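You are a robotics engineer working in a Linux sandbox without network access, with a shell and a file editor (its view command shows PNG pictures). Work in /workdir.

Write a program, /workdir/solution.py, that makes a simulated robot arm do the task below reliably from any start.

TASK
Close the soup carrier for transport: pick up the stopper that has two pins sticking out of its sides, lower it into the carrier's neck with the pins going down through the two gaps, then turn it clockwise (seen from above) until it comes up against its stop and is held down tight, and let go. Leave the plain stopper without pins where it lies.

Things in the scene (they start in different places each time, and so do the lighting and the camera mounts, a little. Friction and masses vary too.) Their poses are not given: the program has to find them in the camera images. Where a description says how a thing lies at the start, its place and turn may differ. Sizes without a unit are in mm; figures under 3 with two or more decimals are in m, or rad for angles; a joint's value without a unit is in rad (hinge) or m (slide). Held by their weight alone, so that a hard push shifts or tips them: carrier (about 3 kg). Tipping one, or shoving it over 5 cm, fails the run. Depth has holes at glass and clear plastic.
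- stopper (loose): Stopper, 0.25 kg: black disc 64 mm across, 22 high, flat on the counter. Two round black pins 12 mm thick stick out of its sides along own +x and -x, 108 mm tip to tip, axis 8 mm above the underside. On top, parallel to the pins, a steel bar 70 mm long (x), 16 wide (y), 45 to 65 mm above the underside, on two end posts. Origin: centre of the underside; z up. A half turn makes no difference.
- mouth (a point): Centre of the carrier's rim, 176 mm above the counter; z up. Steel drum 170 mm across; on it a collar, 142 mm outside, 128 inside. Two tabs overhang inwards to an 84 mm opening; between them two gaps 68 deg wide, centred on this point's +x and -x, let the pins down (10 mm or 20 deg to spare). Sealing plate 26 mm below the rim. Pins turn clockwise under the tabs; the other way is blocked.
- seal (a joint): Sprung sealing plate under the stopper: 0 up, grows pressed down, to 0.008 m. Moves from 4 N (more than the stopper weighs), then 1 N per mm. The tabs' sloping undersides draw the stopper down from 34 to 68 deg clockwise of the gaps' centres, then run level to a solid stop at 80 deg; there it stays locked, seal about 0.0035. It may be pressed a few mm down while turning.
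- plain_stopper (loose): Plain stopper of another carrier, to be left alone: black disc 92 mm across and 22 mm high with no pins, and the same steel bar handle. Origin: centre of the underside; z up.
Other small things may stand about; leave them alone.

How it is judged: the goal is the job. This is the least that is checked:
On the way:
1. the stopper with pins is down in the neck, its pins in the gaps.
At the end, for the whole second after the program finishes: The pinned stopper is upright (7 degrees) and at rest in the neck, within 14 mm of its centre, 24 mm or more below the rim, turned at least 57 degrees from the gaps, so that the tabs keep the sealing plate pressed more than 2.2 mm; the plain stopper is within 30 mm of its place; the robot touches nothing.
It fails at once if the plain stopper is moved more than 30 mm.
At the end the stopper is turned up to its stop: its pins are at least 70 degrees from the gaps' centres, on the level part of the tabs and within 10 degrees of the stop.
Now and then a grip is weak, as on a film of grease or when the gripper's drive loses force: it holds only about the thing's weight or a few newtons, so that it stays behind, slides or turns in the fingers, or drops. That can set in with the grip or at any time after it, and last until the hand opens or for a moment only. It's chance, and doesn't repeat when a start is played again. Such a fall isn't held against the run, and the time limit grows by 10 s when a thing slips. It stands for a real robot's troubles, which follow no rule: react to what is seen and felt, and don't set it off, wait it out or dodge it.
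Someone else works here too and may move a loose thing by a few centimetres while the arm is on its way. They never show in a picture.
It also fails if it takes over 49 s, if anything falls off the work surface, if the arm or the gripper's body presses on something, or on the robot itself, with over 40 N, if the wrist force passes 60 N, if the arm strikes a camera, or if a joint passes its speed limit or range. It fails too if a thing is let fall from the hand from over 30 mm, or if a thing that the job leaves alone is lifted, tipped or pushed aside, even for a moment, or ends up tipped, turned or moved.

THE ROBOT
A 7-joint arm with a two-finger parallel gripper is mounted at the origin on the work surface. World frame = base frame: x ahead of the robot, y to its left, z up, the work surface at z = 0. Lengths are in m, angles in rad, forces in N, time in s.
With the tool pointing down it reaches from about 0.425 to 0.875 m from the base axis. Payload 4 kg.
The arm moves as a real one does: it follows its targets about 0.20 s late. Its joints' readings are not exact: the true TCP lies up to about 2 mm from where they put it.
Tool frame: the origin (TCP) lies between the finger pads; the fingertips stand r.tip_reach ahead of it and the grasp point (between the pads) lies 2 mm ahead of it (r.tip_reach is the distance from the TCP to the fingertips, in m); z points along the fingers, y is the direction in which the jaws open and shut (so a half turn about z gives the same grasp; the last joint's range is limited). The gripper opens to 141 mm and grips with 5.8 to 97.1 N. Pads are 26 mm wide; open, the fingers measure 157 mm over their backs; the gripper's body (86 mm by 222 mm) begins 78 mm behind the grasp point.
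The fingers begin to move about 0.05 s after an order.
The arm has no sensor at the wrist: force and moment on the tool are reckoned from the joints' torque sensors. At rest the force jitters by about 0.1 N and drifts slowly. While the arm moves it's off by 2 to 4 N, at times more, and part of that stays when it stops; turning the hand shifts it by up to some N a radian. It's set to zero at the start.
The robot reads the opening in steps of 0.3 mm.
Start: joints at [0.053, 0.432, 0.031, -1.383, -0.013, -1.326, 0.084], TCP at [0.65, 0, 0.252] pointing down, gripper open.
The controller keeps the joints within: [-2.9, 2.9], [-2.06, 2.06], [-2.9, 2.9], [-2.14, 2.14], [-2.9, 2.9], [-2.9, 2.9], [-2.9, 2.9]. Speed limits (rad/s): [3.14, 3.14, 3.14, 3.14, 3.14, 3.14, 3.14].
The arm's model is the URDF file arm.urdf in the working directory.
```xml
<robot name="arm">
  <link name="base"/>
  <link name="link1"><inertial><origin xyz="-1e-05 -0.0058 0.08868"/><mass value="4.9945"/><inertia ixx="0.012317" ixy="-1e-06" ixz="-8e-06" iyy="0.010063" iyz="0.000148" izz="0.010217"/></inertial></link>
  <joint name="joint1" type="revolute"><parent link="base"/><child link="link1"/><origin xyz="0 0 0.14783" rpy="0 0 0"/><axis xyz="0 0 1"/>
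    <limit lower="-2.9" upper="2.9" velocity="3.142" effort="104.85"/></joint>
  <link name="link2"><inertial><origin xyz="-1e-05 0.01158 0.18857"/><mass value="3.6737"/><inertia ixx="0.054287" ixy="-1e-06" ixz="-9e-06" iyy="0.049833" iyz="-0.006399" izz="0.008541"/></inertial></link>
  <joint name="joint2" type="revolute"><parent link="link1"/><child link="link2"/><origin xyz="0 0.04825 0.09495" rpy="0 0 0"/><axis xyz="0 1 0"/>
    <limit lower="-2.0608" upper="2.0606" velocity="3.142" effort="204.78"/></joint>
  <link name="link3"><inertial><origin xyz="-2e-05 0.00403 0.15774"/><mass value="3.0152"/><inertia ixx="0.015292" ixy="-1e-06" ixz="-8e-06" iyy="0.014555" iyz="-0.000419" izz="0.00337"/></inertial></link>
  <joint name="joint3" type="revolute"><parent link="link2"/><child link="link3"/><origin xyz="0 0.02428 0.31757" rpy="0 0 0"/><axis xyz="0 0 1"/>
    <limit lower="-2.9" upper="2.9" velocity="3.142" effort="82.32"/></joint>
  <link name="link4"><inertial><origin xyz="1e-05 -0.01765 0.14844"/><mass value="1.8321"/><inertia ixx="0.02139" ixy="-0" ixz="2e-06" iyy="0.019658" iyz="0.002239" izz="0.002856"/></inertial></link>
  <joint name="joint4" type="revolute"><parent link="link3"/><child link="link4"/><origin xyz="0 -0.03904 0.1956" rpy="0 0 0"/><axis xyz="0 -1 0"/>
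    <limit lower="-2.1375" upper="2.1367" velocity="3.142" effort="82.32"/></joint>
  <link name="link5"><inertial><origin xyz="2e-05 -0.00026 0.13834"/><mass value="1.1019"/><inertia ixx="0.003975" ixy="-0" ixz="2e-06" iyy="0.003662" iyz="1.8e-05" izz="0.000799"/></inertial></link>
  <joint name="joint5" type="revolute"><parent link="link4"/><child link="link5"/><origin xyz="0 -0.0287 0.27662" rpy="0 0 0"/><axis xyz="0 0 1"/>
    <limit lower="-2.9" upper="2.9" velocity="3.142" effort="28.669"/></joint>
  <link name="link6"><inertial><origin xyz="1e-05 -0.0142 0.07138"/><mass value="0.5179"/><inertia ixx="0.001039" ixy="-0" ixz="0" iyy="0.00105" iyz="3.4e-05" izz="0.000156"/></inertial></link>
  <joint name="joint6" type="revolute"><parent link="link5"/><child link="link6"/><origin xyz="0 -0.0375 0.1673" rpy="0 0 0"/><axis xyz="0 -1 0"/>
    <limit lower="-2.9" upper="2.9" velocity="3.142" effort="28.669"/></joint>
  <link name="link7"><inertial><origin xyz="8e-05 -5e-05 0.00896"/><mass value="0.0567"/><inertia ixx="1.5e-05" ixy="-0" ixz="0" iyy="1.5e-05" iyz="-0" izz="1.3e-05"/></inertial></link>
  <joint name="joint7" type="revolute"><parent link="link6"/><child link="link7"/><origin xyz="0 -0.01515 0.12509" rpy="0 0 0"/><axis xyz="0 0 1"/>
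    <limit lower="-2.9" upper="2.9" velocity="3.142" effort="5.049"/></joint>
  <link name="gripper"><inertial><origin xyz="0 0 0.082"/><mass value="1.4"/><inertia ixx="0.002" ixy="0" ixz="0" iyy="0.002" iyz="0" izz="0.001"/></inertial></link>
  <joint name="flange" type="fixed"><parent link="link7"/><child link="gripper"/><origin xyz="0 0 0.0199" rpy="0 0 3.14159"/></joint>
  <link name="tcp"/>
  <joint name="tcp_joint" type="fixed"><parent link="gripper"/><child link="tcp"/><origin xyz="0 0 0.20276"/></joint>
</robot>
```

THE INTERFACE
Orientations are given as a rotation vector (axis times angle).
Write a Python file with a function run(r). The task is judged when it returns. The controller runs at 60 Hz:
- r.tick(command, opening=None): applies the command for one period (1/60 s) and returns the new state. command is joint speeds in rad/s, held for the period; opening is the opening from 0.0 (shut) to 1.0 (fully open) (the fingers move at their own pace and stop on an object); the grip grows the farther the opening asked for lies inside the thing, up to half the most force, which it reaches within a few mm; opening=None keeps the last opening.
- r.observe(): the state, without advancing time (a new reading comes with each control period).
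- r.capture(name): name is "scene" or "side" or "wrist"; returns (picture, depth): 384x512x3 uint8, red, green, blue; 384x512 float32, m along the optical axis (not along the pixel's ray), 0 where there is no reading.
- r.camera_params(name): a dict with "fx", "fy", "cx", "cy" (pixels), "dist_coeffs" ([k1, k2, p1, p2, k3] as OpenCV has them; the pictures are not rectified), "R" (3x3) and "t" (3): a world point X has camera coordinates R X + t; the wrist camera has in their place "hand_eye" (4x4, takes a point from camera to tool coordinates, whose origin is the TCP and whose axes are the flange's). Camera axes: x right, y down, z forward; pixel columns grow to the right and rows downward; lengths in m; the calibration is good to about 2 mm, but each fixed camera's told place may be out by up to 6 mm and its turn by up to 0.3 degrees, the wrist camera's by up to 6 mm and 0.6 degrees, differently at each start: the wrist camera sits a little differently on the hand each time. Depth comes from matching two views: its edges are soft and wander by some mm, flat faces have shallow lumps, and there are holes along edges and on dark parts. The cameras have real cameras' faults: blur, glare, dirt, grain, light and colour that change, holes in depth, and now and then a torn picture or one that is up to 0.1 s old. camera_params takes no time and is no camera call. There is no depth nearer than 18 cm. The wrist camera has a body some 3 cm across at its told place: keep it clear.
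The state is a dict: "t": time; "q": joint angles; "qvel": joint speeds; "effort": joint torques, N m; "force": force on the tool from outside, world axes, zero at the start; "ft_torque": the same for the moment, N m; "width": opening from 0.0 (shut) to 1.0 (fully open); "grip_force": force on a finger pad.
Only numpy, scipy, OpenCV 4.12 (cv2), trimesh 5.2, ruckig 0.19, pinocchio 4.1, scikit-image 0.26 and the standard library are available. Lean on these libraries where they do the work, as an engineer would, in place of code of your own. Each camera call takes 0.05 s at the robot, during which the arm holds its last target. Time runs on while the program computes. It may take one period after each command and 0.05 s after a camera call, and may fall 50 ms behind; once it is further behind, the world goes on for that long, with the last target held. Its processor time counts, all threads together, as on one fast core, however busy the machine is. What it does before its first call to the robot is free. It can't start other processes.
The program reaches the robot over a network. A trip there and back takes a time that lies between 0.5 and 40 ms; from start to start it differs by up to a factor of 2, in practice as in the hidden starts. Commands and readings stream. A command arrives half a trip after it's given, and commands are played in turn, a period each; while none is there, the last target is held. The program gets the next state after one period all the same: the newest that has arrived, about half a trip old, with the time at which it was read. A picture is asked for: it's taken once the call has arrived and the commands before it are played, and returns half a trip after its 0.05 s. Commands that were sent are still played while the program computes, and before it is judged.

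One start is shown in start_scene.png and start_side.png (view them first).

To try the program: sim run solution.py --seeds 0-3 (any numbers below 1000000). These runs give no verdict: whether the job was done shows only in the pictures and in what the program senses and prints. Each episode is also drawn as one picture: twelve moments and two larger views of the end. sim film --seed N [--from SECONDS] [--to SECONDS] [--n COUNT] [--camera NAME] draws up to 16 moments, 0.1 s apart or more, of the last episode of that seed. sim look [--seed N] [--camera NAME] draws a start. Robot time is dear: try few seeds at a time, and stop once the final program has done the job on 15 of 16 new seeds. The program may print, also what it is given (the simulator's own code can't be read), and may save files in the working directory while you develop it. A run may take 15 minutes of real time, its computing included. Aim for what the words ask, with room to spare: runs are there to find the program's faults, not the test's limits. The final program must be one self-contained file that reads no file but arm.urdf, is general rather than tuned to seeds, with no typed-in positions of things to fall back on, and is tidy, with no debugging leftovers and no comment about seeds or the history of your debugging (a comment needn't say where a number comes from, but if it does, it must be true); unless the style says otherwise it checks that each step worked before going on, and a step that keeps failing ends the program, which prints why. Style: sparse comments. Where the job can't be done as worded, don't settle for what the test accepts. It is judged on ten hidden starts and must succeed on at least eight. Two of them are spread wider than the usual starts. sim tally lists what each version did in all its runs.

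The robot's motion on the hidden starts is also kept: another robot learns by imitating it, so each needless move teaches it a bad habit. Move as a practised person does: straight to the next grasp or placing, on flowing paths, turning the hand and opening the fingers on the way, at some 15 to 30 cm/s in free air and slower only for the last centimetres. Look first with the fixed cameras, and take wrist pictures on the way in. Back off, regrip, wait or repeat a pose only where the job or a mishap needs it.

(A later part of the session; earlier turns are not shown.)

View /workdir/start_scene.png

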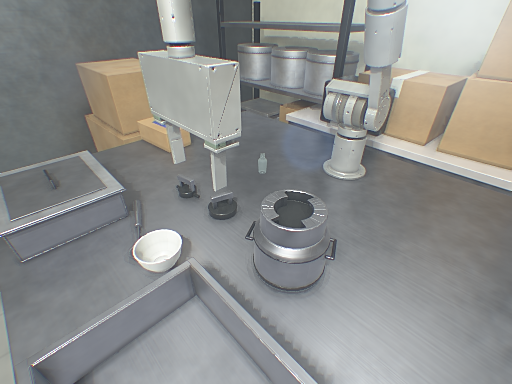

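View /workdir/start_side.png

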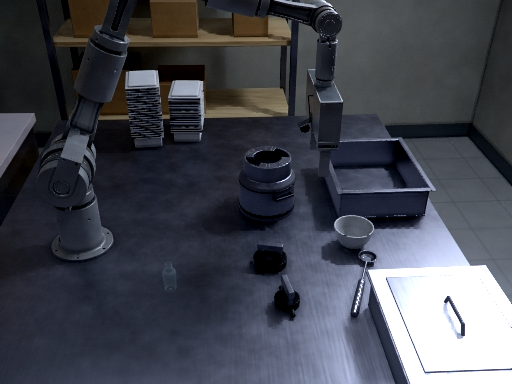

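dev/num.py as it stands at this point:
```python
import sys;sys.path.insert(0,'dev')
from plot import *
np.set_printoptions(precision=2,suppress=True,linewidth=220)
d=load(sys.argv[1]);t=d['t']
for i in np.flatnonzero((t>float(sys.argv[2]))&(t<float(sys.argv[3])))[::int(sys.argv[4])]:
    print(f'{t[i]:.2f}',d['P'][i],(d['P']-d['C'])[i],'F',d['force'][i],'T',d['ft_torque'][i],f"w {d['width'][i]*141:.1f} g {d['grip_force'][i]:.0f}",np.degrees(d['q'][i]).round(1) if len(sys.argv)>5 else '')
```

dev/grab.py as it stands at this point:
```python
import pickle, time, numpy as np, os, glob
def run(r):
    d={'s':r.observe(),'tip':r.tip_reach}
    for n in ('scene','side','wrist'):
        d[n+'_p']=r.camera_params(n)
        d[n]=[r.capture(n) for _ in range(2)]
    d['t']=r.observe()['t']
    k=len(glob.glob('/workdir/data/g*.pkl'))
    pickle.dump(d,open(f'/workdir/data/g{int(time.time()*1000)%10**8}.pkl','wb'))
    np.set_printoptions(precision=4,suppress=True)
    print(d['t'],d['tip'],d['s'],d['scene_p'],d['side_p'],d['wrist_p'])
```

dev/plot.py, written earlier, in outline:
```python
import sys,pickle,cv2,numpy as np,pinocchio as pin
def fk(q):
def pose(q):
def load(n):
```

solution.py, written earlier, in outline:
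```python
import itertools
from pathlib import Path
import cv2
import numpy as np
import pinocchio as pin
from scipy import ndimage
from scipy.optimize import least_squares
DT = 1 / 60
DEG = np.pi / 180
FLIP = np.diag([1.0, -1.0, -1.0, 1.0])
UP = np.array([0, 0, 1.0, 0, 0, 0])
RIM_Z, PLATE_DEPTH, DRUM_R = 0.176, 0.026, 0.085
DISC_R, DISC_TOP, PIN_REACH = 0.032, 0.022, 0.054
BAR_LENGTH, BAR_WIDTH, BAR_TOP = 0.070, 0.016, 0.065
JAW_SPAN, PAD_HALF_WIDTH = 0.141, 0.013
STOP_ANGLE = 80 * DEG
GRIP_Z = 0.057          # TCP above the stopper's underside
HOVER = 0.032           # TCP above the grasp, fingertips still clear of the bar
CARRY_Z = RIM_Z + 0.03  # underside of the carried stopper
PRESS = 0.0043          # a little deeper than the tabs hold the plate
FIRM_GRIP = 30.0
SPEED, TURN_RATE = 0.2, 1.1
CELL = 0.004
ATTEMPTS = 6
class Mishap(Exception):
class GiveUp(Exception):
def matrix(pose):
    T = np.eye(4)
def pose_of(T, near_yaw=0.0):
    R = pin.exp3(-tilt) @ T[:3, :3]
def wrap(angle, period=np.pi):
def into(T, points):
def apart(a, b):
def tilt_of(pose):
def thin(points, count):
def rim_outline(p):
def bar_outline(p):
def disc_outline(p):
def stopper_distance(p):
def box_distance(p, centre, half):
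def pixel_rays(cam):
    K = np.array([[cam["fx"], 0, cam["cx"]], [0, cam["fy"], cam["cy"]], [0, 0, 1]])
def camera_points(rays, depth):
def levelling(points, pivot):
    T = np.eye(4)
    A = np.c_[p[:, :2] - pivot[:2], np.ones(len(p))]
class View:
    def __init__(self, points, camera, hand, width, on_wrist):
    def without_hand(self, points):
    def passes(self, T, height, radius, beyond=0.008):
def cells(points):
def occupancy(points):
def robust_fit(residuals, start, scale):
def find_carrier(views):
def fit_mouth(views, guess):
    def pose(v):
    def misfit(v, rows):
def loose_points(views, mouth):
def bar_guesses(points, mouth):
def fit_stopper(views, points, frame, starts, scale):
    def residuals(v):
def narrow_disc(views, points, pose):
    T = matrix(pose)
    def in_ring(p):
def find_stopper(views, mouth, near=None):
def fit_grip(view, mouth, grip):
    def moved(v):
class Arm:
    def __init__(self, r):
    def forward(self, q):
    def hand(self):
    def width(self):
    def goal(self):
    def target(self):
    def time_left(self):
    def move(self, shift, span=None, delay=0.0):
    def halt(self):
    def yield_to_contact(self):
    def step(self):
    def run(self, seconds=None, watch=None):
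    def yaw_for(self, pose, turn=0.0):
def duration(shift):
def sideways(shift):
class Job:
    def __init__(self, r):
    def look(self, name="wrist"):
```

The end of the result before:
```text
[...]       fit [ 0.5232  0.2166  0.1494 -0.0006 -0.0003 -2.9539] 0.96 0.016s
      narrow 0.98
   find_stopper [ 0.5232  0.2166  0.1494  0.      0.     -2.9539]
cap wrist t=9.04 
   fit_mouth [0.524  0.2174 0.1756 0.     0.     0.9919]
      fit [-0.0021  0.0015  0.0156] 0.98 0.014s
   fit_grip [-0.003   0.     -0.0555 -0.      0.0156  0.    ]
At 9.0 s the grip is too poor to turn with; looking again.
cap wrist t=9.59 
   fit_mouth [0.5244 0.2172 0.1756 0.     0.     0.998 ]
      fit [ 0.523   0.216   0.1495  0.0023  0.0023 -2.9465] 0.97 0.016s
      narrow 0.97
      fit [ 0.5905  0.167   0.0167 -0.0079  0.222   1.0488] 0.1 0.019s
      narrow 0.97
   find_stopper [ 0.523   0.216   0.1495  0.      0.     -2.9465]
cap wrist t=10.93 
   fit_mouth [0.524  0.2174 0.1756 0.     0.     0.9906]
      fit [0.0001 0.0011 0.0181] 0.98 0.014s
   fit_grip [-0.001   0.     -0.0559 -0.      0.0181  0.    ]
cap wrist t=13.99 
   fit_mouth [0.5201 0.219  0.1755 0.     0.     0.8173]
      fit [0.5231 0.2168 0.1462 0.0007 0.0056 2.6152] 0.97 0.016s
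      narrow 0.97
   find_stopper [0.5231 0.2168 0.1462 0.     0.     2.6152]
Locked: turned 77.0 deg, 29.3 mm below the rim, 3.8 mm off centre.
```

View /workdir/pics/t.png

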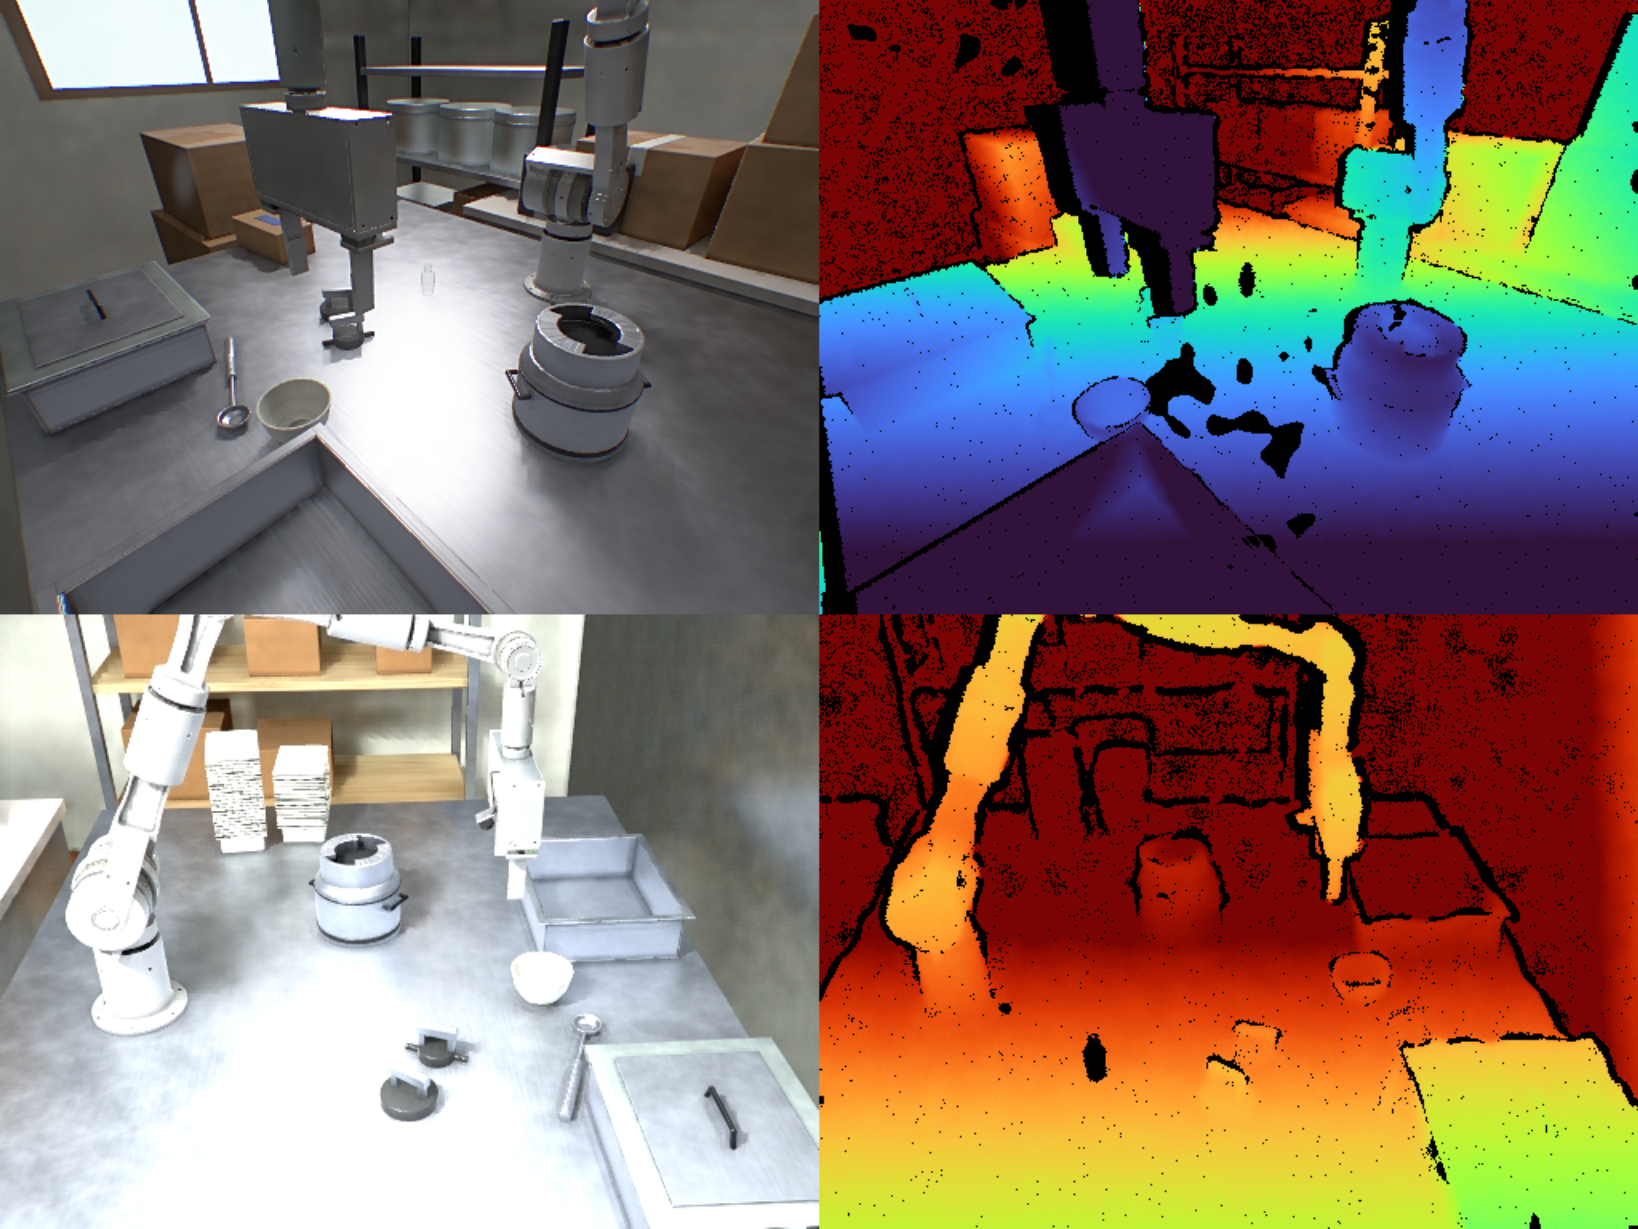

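```bash
cd /workdir; export OMP_NUM_THREADS=1 OPENBLAS_NUM_THREADS=1; python dev/num.py r18635420 8.2 9.3 5; python dev/num.py r18635420 10.5 13.2 4; sim run dev/grab.py --seeds 100-123 >/dev/null; cat > dev/t5.py <<'E'
import sys;sys.path.insert(0,'.');sys.path.insert(0,'dev')
import solution as S,pickle,glob,numpy as np,cv2
class R:
    def camera_params(s,n):return s.par[n]
    def observe(s):return s.st
    def capture(s,n):return s.pic[n]
def starts():
    C=('scene','side','wrist')
    for g in sorted(glob.glob('data/g*.pkl')):
        d=pickle.load(open(g,'rb'));r=R();r.st=d['s'];r.par={c:d[c+'_p'] for c in C};r.pic={c:d[c][0] for c in C};yield g,r
    for g in sorted(glob.glob('data/r*.pkl')):
        d=pickle.load(open(g,'rb'));r=R();r.par=d['par'];r.st=d['caps'][0][2];r.pic={c[0]:c[4] for c in d['caps'][:3]};yield g,r
E
```

```text
8.21 [523.31 214.55 204.33  11.31] [ 0.11 -2.03 -2.07  0.55] F [ 0.73  0.84 -0.31] T [-0.09  0.02 -0.12] w 57.4 g 0 
8.29 [523.64 214.74 205.56  11.  ] [ 0.43 -1.84 -0.83  0.24] F [-0.84  0.63 -0.15] T [-0.04 -0.04  0.04] w 46.2 g 0 
8.38 [523.87 214.74 206.25  10.83] [ 0.66 -1.84 -0.15  0.07] F [-1.38  0.81  0.49] T [-0.01 -0.05  0.09] w 34.4 g 0 
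8.46 [523.99 214.83 206.63  10.75] [ 0.78 -1.75  0.24 -0.01] F [-1.18  0.83  0.14] T [-0.03 -0.05  0.07] w 22.6 g 0 
8.54 [523.68 215.9  206.95  10.79] [ 0.47 -0.68  0.56  0.03] F [ 0.27 -0.84  0.29] T [-0.65 -0.29  0.02] w 15.8 g 48 
8.62 [523.68 215.78 206.96  10.92] [ 0.38 -0.89  0.92  0.14] F [-0.88  1.39  0.15] T [ 0.01  0.14 -0.02] w 15.8 g 48 
8.71 [523.64 216.   206.98  10.89] [ 0.01 -0.94  2.16  0.05] F [-0.71  3.08  0.16] T [ 0.16  0.11 -0.02] w 15.8 g 49 
8.79 [523.58 216.13 206.99  10.9 ] [-0.45 -1.15  3.63 -0.01] F [ 0.    0.29 -0.07] T [-0.26 -0.09 -0.01] w 16.1 g 19 
8.88 [523.66 216.16 206.71  10.89] [-0.62 -1.33  4.27 -0.07] F [-1.05  0.57  1.3 ] T [-0.36  0.08 -0.01] w 16.1 g 19 
8.96 [524.5  216.26 205.71  10.85] [ 0.19 -1.24  3.36 -0.11] F [-0.61  0.69  0.34] T [-0.35  0.01 -0.03] w 16.1 g 19 
9.04 [525.25 216.39 204.74  10.83] [ 0.95 -1.12  2.39 -0.13] F [0.05 0.14 1.23] T [-0.14  0.1  -0.03] w 16.1 g 19 
9.18 [525.8  216.76 203.81  10.87] [ 1.5  -0.75  1.46 -0.09] F [ 0.95  0.19 -0.27] T [-0.07  0.   -0.09] w 17.7 g 0 
9.26 [525.86 217.02 203.44  10.89] [ 1.56 -0.48  1.09 -0.07] F [ 0.35  0.09 -0.12] T [ 0.    0.03 -0.03] w 27.0 g 0 
10.51 [523.15 215.56 205.66  11.26] [ 0.05 -0.58 -0.51  0.07] F [-0.07  0.01 -2.68] T [-0.06 -0.05  0.08] w 15.8 g 49 
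10.57 [523.14 215.57 205.65  11.26] [-0.28 -0.84  0.46  0.05] F [ 0.29 -0.27 -2.88] T [-0.08 -0.03  0.06] w 15.8 g 49 
10.64 [523.15 215.57 205.66  11.26] [-0.69 -1.17  1.7   0.03] F [ 0.09 -0.24 -2.85] T [-0.1  -0.07  0.07] w 15.8 g 49 
10.71 [523.15 215.57 205.66  11.26] [-1.05 -1.47  2.76  0.  ] F [ 0.04 -0.18 -2.98] T [-0.06 -0.04  0.07] w 15.8 g 49 
10.78 [523.15 215.59 205.66  11.27] [-1.24 -1.6   3.3  -0.  ] F [ 0.02 -0.56 -2.98] T [-0.2  -0.06  0.07] w 15.8 g 49 
10.84 [523.18 215.6  205.66  11.26] [-1.21 -1.6   3.32 -0.01] F [-1.32 -0.68 -2.26] T [-0.3   0.21  0.05] w 15.8 g 49 
10.91 [523.26 215.65 205.58  11.19] [-1.13 -1.54  3.23 -0.08] F [-2.35 -1.15  0.48] T [-0.34  0.58 -0.01] w 15.8 g 49 
11.03 [523.95 215.99 204.83  10.9 ] [-1.37 -2.73  2.49  0.13] F [-2.34 -0.12  0.98] T [-0.56  0.66 -0.14] w 15.8 g 49 
11.09 [524.12 216.09 204.01  10.91] [-1.25 -2.88  1.67  1.98] F [-2.57 -0.96  2.06] T [-0.55  0.67 -0.07] w 15.8 g 49 
11.16 [524.5  216.28 203.1   10.42] [-0.85 -2.86  0.76  4.65] F [-3.57 -1.08  2.92] T [-0.45  0.43  0.09] w 15.8 g 49 
11.22 [525.24 216.71 202.73   9.15] [ 0.44 -2.36  0.39  7.88] F [-1.67 -0.44  2.76] T [-0.56  0.25 -0.02] w 15.8 g 49 
11.29 [526.03 217.15 202.88   7.3 ] [ 2.07 -1.67  0.54 10.57] F [-0.08 -0.24  3.28] T [-0.47  0.12 -0.03] w 15.8 g 49 
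11.36 [526.74 217.24 203.1    4.15] [ 3.75 -1.43  0.76 11.  ] F [ 1.3  -1.49  3.91] T [-0.39 -0.2   0.05] w 15.8 g 49 
11.43 [527.37 216.94 203.24   0.53] [ 5.46 -1.88  0.89 10.19] F [ 1.17 -0.63  3.15] T [-0.46 -0.22  0.05] w 15.8 g 49 
11.49 [527.8  216.5  203.07  -2.98] [ 7.1  -2.71  0.73  8.89] F [ 2.77 -0.49 -0.21] T [-0.02 -0.47  0.21] w 15.8 g 49 
11.56 [527.33 216.83 202.69  -6.01] [ 7.14 -2.34  0.34  7.6 ] F [ 3.79 -0.67 -5.25] T [-0.34 -0.71  0.3 ] w 15.8 g 49 
11.62 [526.27 217.19 202.54  -8.64] [ 5.76 -1.69  0.19  6.33] F [ 1.57 -0.76 -6.62] T [-0.63 -0.31  0.32] w 15.8 g 49 
11.69 [525.37 217.67 202.52 -10.84] [ 4.34 -0.78  0.17  5.21] F [ 1.84 -0.65 -6.55] T [-0.64 -0.22  0.18] w 15.8 g 49 
11.76 [524.77 218.18 202.48 -12.56] [3.31 0.33 0.13 4.49] F [ 0.67 -1.14 -4.24] T [-0.64 -0.3   0.29] w 15.8 g 49 
11.82 [524.7  218.34 202.35 -14.02] [3.08 1.01 0.01 4.03] F [ 1.56 -0.3  -3.89] T [-0.44 -0.37  0.28] w 15.8 g 49 
11.89 [524.82 218.19 202.19 -15.32] [ 3.41  1.04 -0.16  3.74] F [ 3.55  0.99 -2.89] T [-0.08 -0.63  0.21] w 15.8 g 49 
11.96 [524.73 218.07 202.13 -16.6 ] [ 3.36  1.09 -0.21  3.46] F [ 4.32  1.82 -4.44] T [-0.1  -0.69  0.17] w 15.8 g 49 
12.03 [524.55 217.88 202.13 -17.79] [ 3.06  1.01 -0.21  3.26] F [ 3.81  1.77 -2.98] T [ 0.05 -0.66  0.17] w 15.8 g 49 
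12.09 [524.29 217.66 202.17 -18.9 ] [ 2.63  0.82 -0.17  3.15] F [ 4.33  2.06 -4.05] T [ 0.12 -0.87  0.17] w 15.8 g 49 
12.16 [523.73 217.33 202.2  -19.96] [ 1.51  0.35 -0.14  3.09] F [ 3.63  2.3  -3.88] T [ 0.13 -0.89  0.2 ] w 15.8 g 49 
12.22 [523.27 217.04 202.21 -21.  ] [ 0.34 -0.16 -0.13  3.05] F [ 3.63  1.84 -4.51] T [ 0.02 -0.84  0.17] w 15.8 g 49 
12.29 [523.19 216.88 202.23 -22.03] [-0.21 -0.5  -0.11  3.02] F [ 3.23  1.23 -3.72] T [ 0.04 -0.85  0.17] w 15.8 g 49 
12.36 [523.23 216.74 202.23 -23.06] [-0.5  -0.79 -0.11  3.  ] F [ 2.47  1.21 -2.77] T [ 0.02 -0.75  0.2 ] w 15.8 g 49 
12.43 [523.32 216.64 202.22 -24.08] [-0.69 -1.08 -0.12  2.97] F [ 2.47  1.34 -3.23] T [-0.17 -0.61  0.15] w 15.8 g 49 
12.49 [523.32 216.42 202.22 -25.04] [-0.98 -1.53 -0.12  3.02] F [ 1.32  1.06 -2.85] T [-0.44 -0.39  0.3 ] w 15.8 g 49 
12.56 [523.15 216.05 202.2  -26.01] [-1.7  -2.43 -0.14  3.05] F [ 0.82  0.16 -2.65] T [-0.55 -0.21  0.39] w 15.8 g 49 
12.62 [523.1  216.23 202.21 -27.11] [-2.2  -2.38 -0.13  2.94] F [ 0.12 -0.43 -2.29] T [-0.52 -0.24  0.26] w 15.8 g 49 
12.69 [523.11 216.39 202.22 -28.1 ] [-2.63 -2.27 -0.12  2.95] F [-0.4  -0.17 -1.94] T [-0.51 -0.3   0.32] w 15.8 g 49 
12.76 [523.23 216.57 202.19 -29.09] [-0.07  0.02 -0.06  1.07] F [-1.67  0.14 -1.26] T [-0.66  0.02  0.35] w 15.8 g 49 
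12.82 [523.43 216.7  202.21 -29.7 ] [ 0.31  0.3  -0.04  0.4 ] F [-1.55  1.34 -1.57] T [-0.45 -0.19  0.4 ] w 15.8 g 49 
12.89 [523.41 216.72 202.22 -29.89] [ 0.28  0.32 -0.02  0.21] F [-0.84  1.36 -2.16] T [-0.5  -0.37  0.43] w 15.8 g 49 
12.96 [523.4  216.72 202.22 -29.97] [ 0.28  0.32 -0.03  0.12] F [-1.31  1.38 -2.34] T [-0.45 -0.3   0.47] w 15.8 g 49 
13.03 [523.41 216.72 202.23 -30.02] [ 0.28  0.32 -0.02  0.08] F [-1.72  1.43 -2.26] T [-0.51 -0.25  0.45] w 15.8 g 49 
13.09 [523.8  217.16 202.43 -30.48] [ 0.68  0.76  0.19 -0.39] F [-0.99  1.97 -0.13] T [-0.15 -0.05  0.12] w 18.9 g 0 
13.16 [524.18 217.45 202.27 -30.52] [ 1.06  1.05  0.02 -0.42] F [-0.38  1.51 -0.91] T [-0.1  -0.02  0.08] w 26.7 g 0
```

```bash
cd /workdir; export OMP_NUM_THREADS=1 OPENBLAS_NUM_THREADS=1; cat > dev/t6.py <<'E'
from t5 import *
from plot import load
np.set_printoptions(precision=1,suppress=True,linewidth=200)
for g,r in starts():
    if '/r18' not in g: continue
    d=load(g[5:-4]);j=S.Job(r);j.calibrate_wrist();s=j.survey();j.choose_grip(s);out=g
    for nm,i,a,b,pic in d['caps'][3:]:
        j.arm.state=a;h=j.arm.hand
        if nm=='wrist' and S.apart(h[:3,3],j.mouth)<.02 and a['width']<.13 and h[2,3]<.212:
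            r.pic[nm]=pic;v=j.look();j.update_mouth(v);j.update_grip(v)
            F=d['force'][:,2];z=d['P'][:,2];k=i-40+np.argmax(F[i-40:i]>np.median(F[i-60:i-30])+2.5)
            depth=(j.mouth[2]-.026-(v.hand@j.grip)[2,3])*1000
            out+=f' | lift {(v.hand[2,3]-h[2,3])*1000:.1f} depth {depth:.1f} by contact {z[k]-h[2,3]*1000:.1f} zpic {h[2,3]*1000:.1f} vz {(z[i-1]-z[i-3])*30:.0f} zend {z[i+40]:.1f} final by vision {depth+h[2,3]*1000-z[min(i+40,len(z)-1)]:.1f} by contact {z[k]-z[i+40]:.1f}'
    print(out)
E
python dev/t6.py
cat > dev/t7.py <<'E'
from t5 import *
np.set_printoptions(precision=2,suppress=True,linewidth=200)
rows=[];seen=set()
for g,r in starts():
    j=S.Job(r);key=round(r.par['side']['t'][0],5)
    if key in seen: continue
    seen.add(key)
    views=[j.look('scene'),j.look('side')];m=S.fit_mouth(views[:1],S.find_carrier(views));print(g,m)
    P=S.loose_points(views,m);row=[]
    for q in S.bar_guesses(P,m):
        if not(.3<S.apart(q,(0,0))<.9 and q[2]<.04):continue
        ax=[0,1,2,5];B=np.eye(6)[:,ax];s=f'   {q[[0,1,2]]}'
        for vs in(views,views[:1],views[1:]):
            p=S.loose_points(vs,m);v,a=S.fit_stopper(vs,p,lambda v:S.matrix(B@v),[q[ax]],[1,1,1,20]);s+=f' | {a:.2f} {S.narrow_disc(vs,p,B@v):.2f}'
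        print(s)
E
python dev/t7.py
```

```text
data/r18443556.pkl | lift 0.1 depth 1.7 by contact 1.4 zpic 206.0 vz -14 zend 202.7 final by vision 4.9 by contact 4.7
data/r18444064.pkl | lift -0.1 depth 2.2 by contact 1.9 zpic 206.0 vz -13 zend 203.3 final by vision 4.9 by contact 4.7
data/r18444139.pkl | lift -0.9 depth 2.2 by contact 2.1 zpic 205.7 vz -16 zend 203.4 final by vision 4.5 by contact 4.4
data/r18444632.pkl | lift -0.2 depth 2.3 by contact 2.0 zpic 205.9 vz -13 zend 204.4 final by vision 3.8 by contact 3.4
data/r18490032.pkl | lift -0.5 depth 2.4 by contact 2.3 zpic 205.5 vz -13 zend 202.7 final by vision 5.3 by contact 5.2
data/r18490577.pkl | lift -0.2 depth 1.5 by contact 1.8 zpic 206.6 vz -14 zend 202.9 final by vision 5.2 by contact 5.4
data/r18491250.pkl | lift -0.1 depth 2.0 by contact 2.2 zpic 205.8 vz -13 zend 202.5 final by vision 5.3 by contact 5.5
data/r18491567.pkl | lift 0.1 depth 1.7 by contact 1.2 zpic 206.0 vz -14 zend 202.5 final by vision 5.2 by contact 4.7
data/r18507244.pkl | lift -1.1 depth 2.8 by contact 2.5 zpic 204.3 vz -13 zend 202.1 final by vision 5.0 by contact 4.7
data/r18509386.pkl | lift -0.1 depth 1.9 by contact 1.8 zpic 205.7 vz -14 zend 203.3 final by vision 4.3 by contact 4.2
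data/r18514353.pkl | lift -0.2 depth 2.2 by contact 2.0 zpic 208.3 vz -14 zend 205.9 final by vision 4.5 by contact 4.3
data/g17482641.pkl [0.42 0.2  0.18 0.   0.   0.16]
   [ 0.53 -0.07 -0.  ] | 0.70 0.10 | 0.80 0.03 | 0.30 0.59
   [ 0.59 -0.39 -0.  ] | 0.82 0.73 | 0.80 0.48 | 0.83 0.73
data/g17482644.pkl [0.57 0.16 0.17 0.   0.   0.24]
   [ 0.48 -0.29 -0.01] | 0.85 0.83 | 0.20 0.74 | 0.85 0.81
   [ 0.54 -0.08 -0.  ] | 0.71 0.14 | 0.84 0.17 | 0.64 0.19
data/g17482650.pkl [0.48 0.23 0.17 0.   0.   0.73]
   [ 0.42 -0.09 -0.01] | 0.61 0.11 | 0.79 0.12 | 0.66 0.20
   [ 0.53 -0.43 -0.01] | 0.88 0.86 | 0.00 0.88 | 0.85 0.94
data/g17482721.pkl [0.53 0.2  0.17 0.   0.   1.09]
   [ 0.5  -0.12 -0.  ] | 0.63 0.10 | 0.81 0.12 | 0.75 0.15
   [ 0.58 -0.39 -0.  ] | 0.77 0.56 | 0.86 0.69 | 0.75 0.76
data/g17485892.pkl [0.48 0.12 0.17 0.   0.   0.43]
   [ 0.48 -0.26 -0.  ] | 0.62 0.12 | 0.09 0.77 | 0.61 0.04
   [ 0.52 -0.09 -0.  ] | 0.84 0.92 | 0.90 0.92 | 0.77 0.90
data/g17486215.pkl [0.45 0.27 0.17 0.   0.   0.2 ]
   [ 0.49 -0.09 -0.  ] | 0.63 0.08 | 0.84 0.17 | 0.60 0.11
   [ 0.53 -0.3  -0.01] | 0.83 0.88 | 0.81 0.80 | 0.83 0.89
data/g17486848.pkl [0.6  0.27 0.17 0.   0.   0.54]
   [ 0.51 -0.31 -0.  ] | 0.63 0.18 | 0.46 0.41 | 0.74 0.08
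   [ 0.66 -0.18 -0.  ] | 0.84 0.94 | 0.93 0.92 | 0.83 0.89
data/g17486886.pkl [0.48 0.27 0.18 0.   0.   0.37]
   [ 0.44 -0.05 -0.  ] | 0.64 0.20 | 0.80 0.07 | 0.46 0.44
   [ 0.42 -0.6   0.01] | 0.18 0.92 | 0.00 0.00 | 0.15 0.88
   [ 0.53 -0.3  -0.  ] | 0.79 0.81 | 0.86 0.59 | 0.63 0.72
data/g18720443.pkl [0.48 0.1  0.17 0.   0.   0.76]
   [ 0.47 -0.09 -0.  ] | 0.63 0.11 | 0.70 0.15 | 0.65 0.27
   [ 0.59 -0.36 -0.01] | 0.88 0.87 | 0.65 0.86 | 0.85 0.86
data/g18720487.pkl [0.44 0.24 0.17 0.   0.   1.01]
   [ 0.47 -0.2  -0.01] | 0.62 0.92 | 0.01 0.69 | 0.62 0.91
   [ 0.56 -0.33 -0.01] | 0.67 0.15 | 0.56 0.03 | 0.61 0.29
data/g18720504.pkl [0.57 0.13 0.17 0.   0.   0.19]
   [ 0.51 -0.3  -0.01] | 0.60 0.12 | 0.70 0.07 | 0.56 0.26
data/g18720505.pkl [0.47 0.21 0.17 0.   0.   0.44]
   [ 0.45 -0.27 -0.01] | 0.84 0.88 | 0.00 0.63 | 0.83 0.86
   [ 0.5  -0.12 -0.01] | 0.40 0.12 | 0.04 0.84 | 0.21 0.04
data/g18725761.pkl [0.61 0.19 0.17 0.   0.   0.63]
   [ 0.47 -0.36 -0.  ] | 0.58 0.13 | 0.27 0.70 | 0.45 0.14
   [ 0.67 -0.2  -0.  ] | 0.85 0.81 | 0.90 0.80 | 0.83 0.79
data/g18725763.pkl [0.52 0.28 0.17 0.   0.   0.88]
   [ 0.48 -0.18 -0.01] | 0.87 0.84 | 0.01 0.90 | 0.90 0.88
   [ 0.55 -0.06 -0.  ] | 0.71 0.04 | 0.81 0.10 | 0.77 0.06
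data/g18725784.pkl [0.55 0.34 0.17 0.   0.   0.66]
   [ 0.47 -0.14 -0.  ] | 0.67 0.09 | 0.66 0.05 | 0.77 0.23
   [ 0.47 -0.31 -0.01] | 0.86 0.95 | 0.00 0.80 | 0.86 0.94
data/g18725786.pkl [0.53 0.25 0.17 0.   0.   0.29]
   [ 0.4  -0.17 -0.  ] | 0.84 0.85 | 0.68 0.81 | 0.82 0.76
   [ 0.52 -0.25 -0.01] | 0.70 0.11 | 0.74 0.23 | 0.52 0.14
data/g18730560.pkl [0.45 0.3  0.18 0.   0.   0.49]
   [ 0.42 -0.22 -0.  ] | 0.83 0.64 | 0.21 0.60 | 0.86 0.64
   [ 0.52 -0.31 -0.01] | 0.70 0.06 | 0.55 0.11 | 0.74 0.09
data/g18730920.pkl [0.57 0.26 0.18 0.   0.   0.63]
   [ 0.42 -0.61  0.01] | 0.28 0.89 | 0.00 0.00 | 0.28 0.89
   [ 0.43 -0.29 -0.  ] | 0.53 0.00 | 0.00 0.00 | 0.53 0.00
   [ 0.55  0.01 -0.  ] | 0.86 0.79 | 0.93 0.95 | 0.83 0.72
   [0.61 0.17 0.01] | 0.30 0.97 | 0.00 0.97 | 0.32 0.89
data/g18730921.pkl [0.53 0.24 0.17 0.   0.   0.5 ]
   [ 0.51 -0.08 -0.  ] | 0.70 0.11 | 0.82 0.26 | 0.76 0.03
   [ 0.54 -0.4  -0.  ] | 0.70 0.91 | 0.35 0.87 | 0.84 0.90
data/g18730962.pkl [0.47 0.25 0.17 0.   0.   0.8 ]
   [ 0.49 -0.3  -0.01] | 0.63 0.20 | 0.14 0.76 | 0.55 0.06
   [ 0.63 -0.11 -0.  ] | 0.86 0.64 | 0.92 0.93 | 0.76 0.75
data/g18735661.pkl [0.47 0.24 0.17 0.   0.   0.15]
   [ 0.4  -0.62  0.02] | 0.67 0.00 | 0.00 0.00 | 0.67 0.00
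   [ 0.47 -0.27 -0.01] | 0.48 0.12 | 0.00 0.00 | 0.68 0.11
   [ 0.51 -0.17 -0.01] | 0.55 0.63 | 0.02 0.74 | 0.73 0.67
data/g18736103.pkl [0.48 0.29 0.17 0.   0.   0.97]
   [ 0.42 -0.34 -0.01] | 0.86 0.94 | 0.00 0.00 | 0.86 0.94
   [ 0.47 -0.14 -0.01] | 0.63 0.07 | 0.80 0.00 | 0.70 0.13
data/g18736194.pkl [0.59 0.15 0.17 0.   0.   0.86]
   [ 0.57 -0.35 -0.01] | 0.60 0.10 | 0.54 0.13 | 0.53 0.01
   [ 0.61 -0.16 -0.01] | 0.85 0.83 | 0.90 0.84 | 0.79 0.69
data/g18736326.pkl [0.53 0.08 0.17 0.   0.   0.77]
   [ 0.48 -0.1  -0.01] | 0.70 0.25 | 0.11 0.87 | 0.75 0.11
   [ 0.55 -0.37 -0.  ] | 0.86 0.87 | 0.79 0.74 | 0.84 0.93
data/g18741127.pkl [0.58 0.3  0.17 0.   0.   1.11]
   [ 0.52 -0.08 -0.01] | 0.63 0.07 | 0.81 0.04 | 0.56 0.08
   [ 0.54 -0.24 -0.01] | 0.80 0.82 | 0.94 0.84 | 0.74 0.77
data/g18741379.pkl [0.58 0.36 0.17 0.   0.   0.37]
   [ 0.48 -0.4  -0.  ] | 0.79 0.79 | 0.50 0.41 | 0.79 0.76
   [ 0.5  -0.11 -0.  ] | 0.58 0.18 | 0.54 0.00 | 0.63 0.34
data/g18741851.pkl [0.61 0.27 0.17 0.   0.   0.3 ]
   [ 0.46 -0.3  -0.01] | 0.38 0.15 | 0.00 0.86 | 0.42 0.17
   [ 0.57 -0.23 -0.  ] | 0.72 0.93 | 0.89 0.90 | 0.58 0.93
data/g18746159.pkl [0.48 0.23 0.18 0.   0.   0.8 ]
   [ 0.42 -0.16 -0.  ] | 0.87 0.81 | 0.84 0.73 | 0.89 0.87
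   [ 0.54 -0.33 -0.  ] | 0.71 0.02 | 0.77 0.19 | 0.73 0.07
data/g18746594.pkl [0.41 0.18 0.18 0.   0.   0.72]
   [ 0.4 -0.4 -0. ] | 0.84 0.94 | 0.00 0.00 | 0.84 0.94
   [ 0.53 -0.05 -0.  ] | 0.68 0.18 | 0.79 0.17 | 0.71 0.24
data/g18747077.pkl [0.49 0.06 0.17 0.   0.   0.36]
   [ 0.56 -0.23 -0.  ] | 0.61 0.24 | 0.77 0.18 | 0.75 0.27
   [ 0.64  0.   -0.  ] | 0.74 0.90 | 0.76 0.92 | 0.70 0.85
data/g18747083.pkl [0.55 0.06 0.18 0.   0.   0.33]
   [ 0.46 -0.08 -0.01] | 0.56 0.29 | 0.00 0.00 | 0.56 0.29
   [ 0.48 -0.36 -0.  ] | 0.86 0.79 | 0.70 0.29 | 0.83 0.87
data/r18507244.pkl [0.56 0.27 0.17 0.   0.   0.93]
   [ 0.45 -0.29 -0.  ] | 0.57 0.07 | 0.00 0.00 | 0.57 0.00
   [ 0.59  0.06 -0.  ] | 0.86 0.92 | 0.93 0.95 | 0.51 0.57
data/r18509386.pkl [0.56 0.16 0.17 0.   0.   0.29]
   [ 0.5  -0.11 -0.  ] | 0.57 0.12 | 0.81 0.14 | 0.54 0.50
   [ 0.5  -0.27 -0.01] | 0.84 0.93 | 0.17 0.81 | 0.81 0.88
data/r18514353.pkl [0.47 0.16 0.17 0.   0.   0.19]
   [ 0.53 -0.31 -0.  ] | 0.66 0.06 | 0.64 0.28 | 0.71 0.24
   [ 0.57 -0.14 -0.01] | 0.84 0.66 | 0.87 0.84 | 0.82 0.74
data/r18515247.pkl [0.4  0.24 0.17 0.   0.   0.93]
   [ 0.46 -0.29 -0.  ] | 0.66 0.31 | 0.26 0.63 | 0.67 0.27
   [ 0.52 -0.19 -0.01] | 0.54 0.37 | 0.73 0.75 | 0.78 0.72
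data/r18588933.pkl [0.58 0.15 0.17 0.   0.   0.32]
   [ 0.45 -0.09 -0.  ] | 0.72 0.30 | 0.86 0.48 | 0.68 0.21
   [ 0.59 -0.17 -0.  ] | 0.82 0.92 | 0.92 0.91 | 0.54 0.90
data/r18608665.pkl [0.6  0.36 0.18 0.   0.   0.42]
   [ 0.47 -0.08 -0.  ] | 0.61 0.12 | 0.67 0.04 | 0.73 0.01
   [ 0.61 -0.16 -0.  ] | 0.83 0.90 | 0.86 0.91 | 0.81 0.83
data/r18635420.pkl [0.53 0.22 0.17 0.   0.   1.  ]
   [ 0.51  0.01 -0.  ] | 0.88 0.89 | 0.92 0.92 | 0.51 0.86
   [ 0.53 -0.28 -0.01] | 0.46 0.27 | 0.66 0.08 | 0.21 0.31
Traceback (most recent call last):
  File "/workdir/dev/t6.py", line 6, in <module>
    d=load(g[5:-4]);j=S.Job(r);j.calibrate_wrist();s=j.survey();j.choose_grip(s);out=g
                                                     ~~~~~~~~^^
  File "/workdir/solution.py", line 486, in survey
    raise GiveUp("can't find the carrier" if self.mouth is None else "can't find the pinned stopper upright")
solution.GiveUp: can't find the pinned stopper upright
```

```bash
cd /workdir; export OMP_NUM_THREADS=1 OPENBLAS_NUM_THREADS=1; cat > dev/t8.py <<'E'
from t5 import *
o=[]
for g,r in starts():
    if g[5:-4] not in sys.argv[1:]:continue
    j=S.Job(r);views=[j.look('scene'),j.look('side')];m=S.fit_mouth(views[:1],S.find_carrier(views))
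    P=S.loose_points(views,m);P=P[P[:,2]>.012];im=np.zeros((384,512,3),np.uint8)
    for p in P[np.argsort(P[:,2])]:
        cv2.circle(im,(int((p[1]+.6)*600),int((p[0]-.3)*600)),0,(0,255,255) if p[2]>.044 else (200,80,0))
    o.append(np.hstack([r.pic['scene'][0][...,::-1],r.pic['side'][0][...,::-1],im]))
cv2.imwrite('pics/t.png',cv2.resize(np.vstack(o),None,fx=1.25,fy=1.25))
E
python dev/t8.py g18720504 g18735661 g18747077
```

View /workdir/pics/t.png

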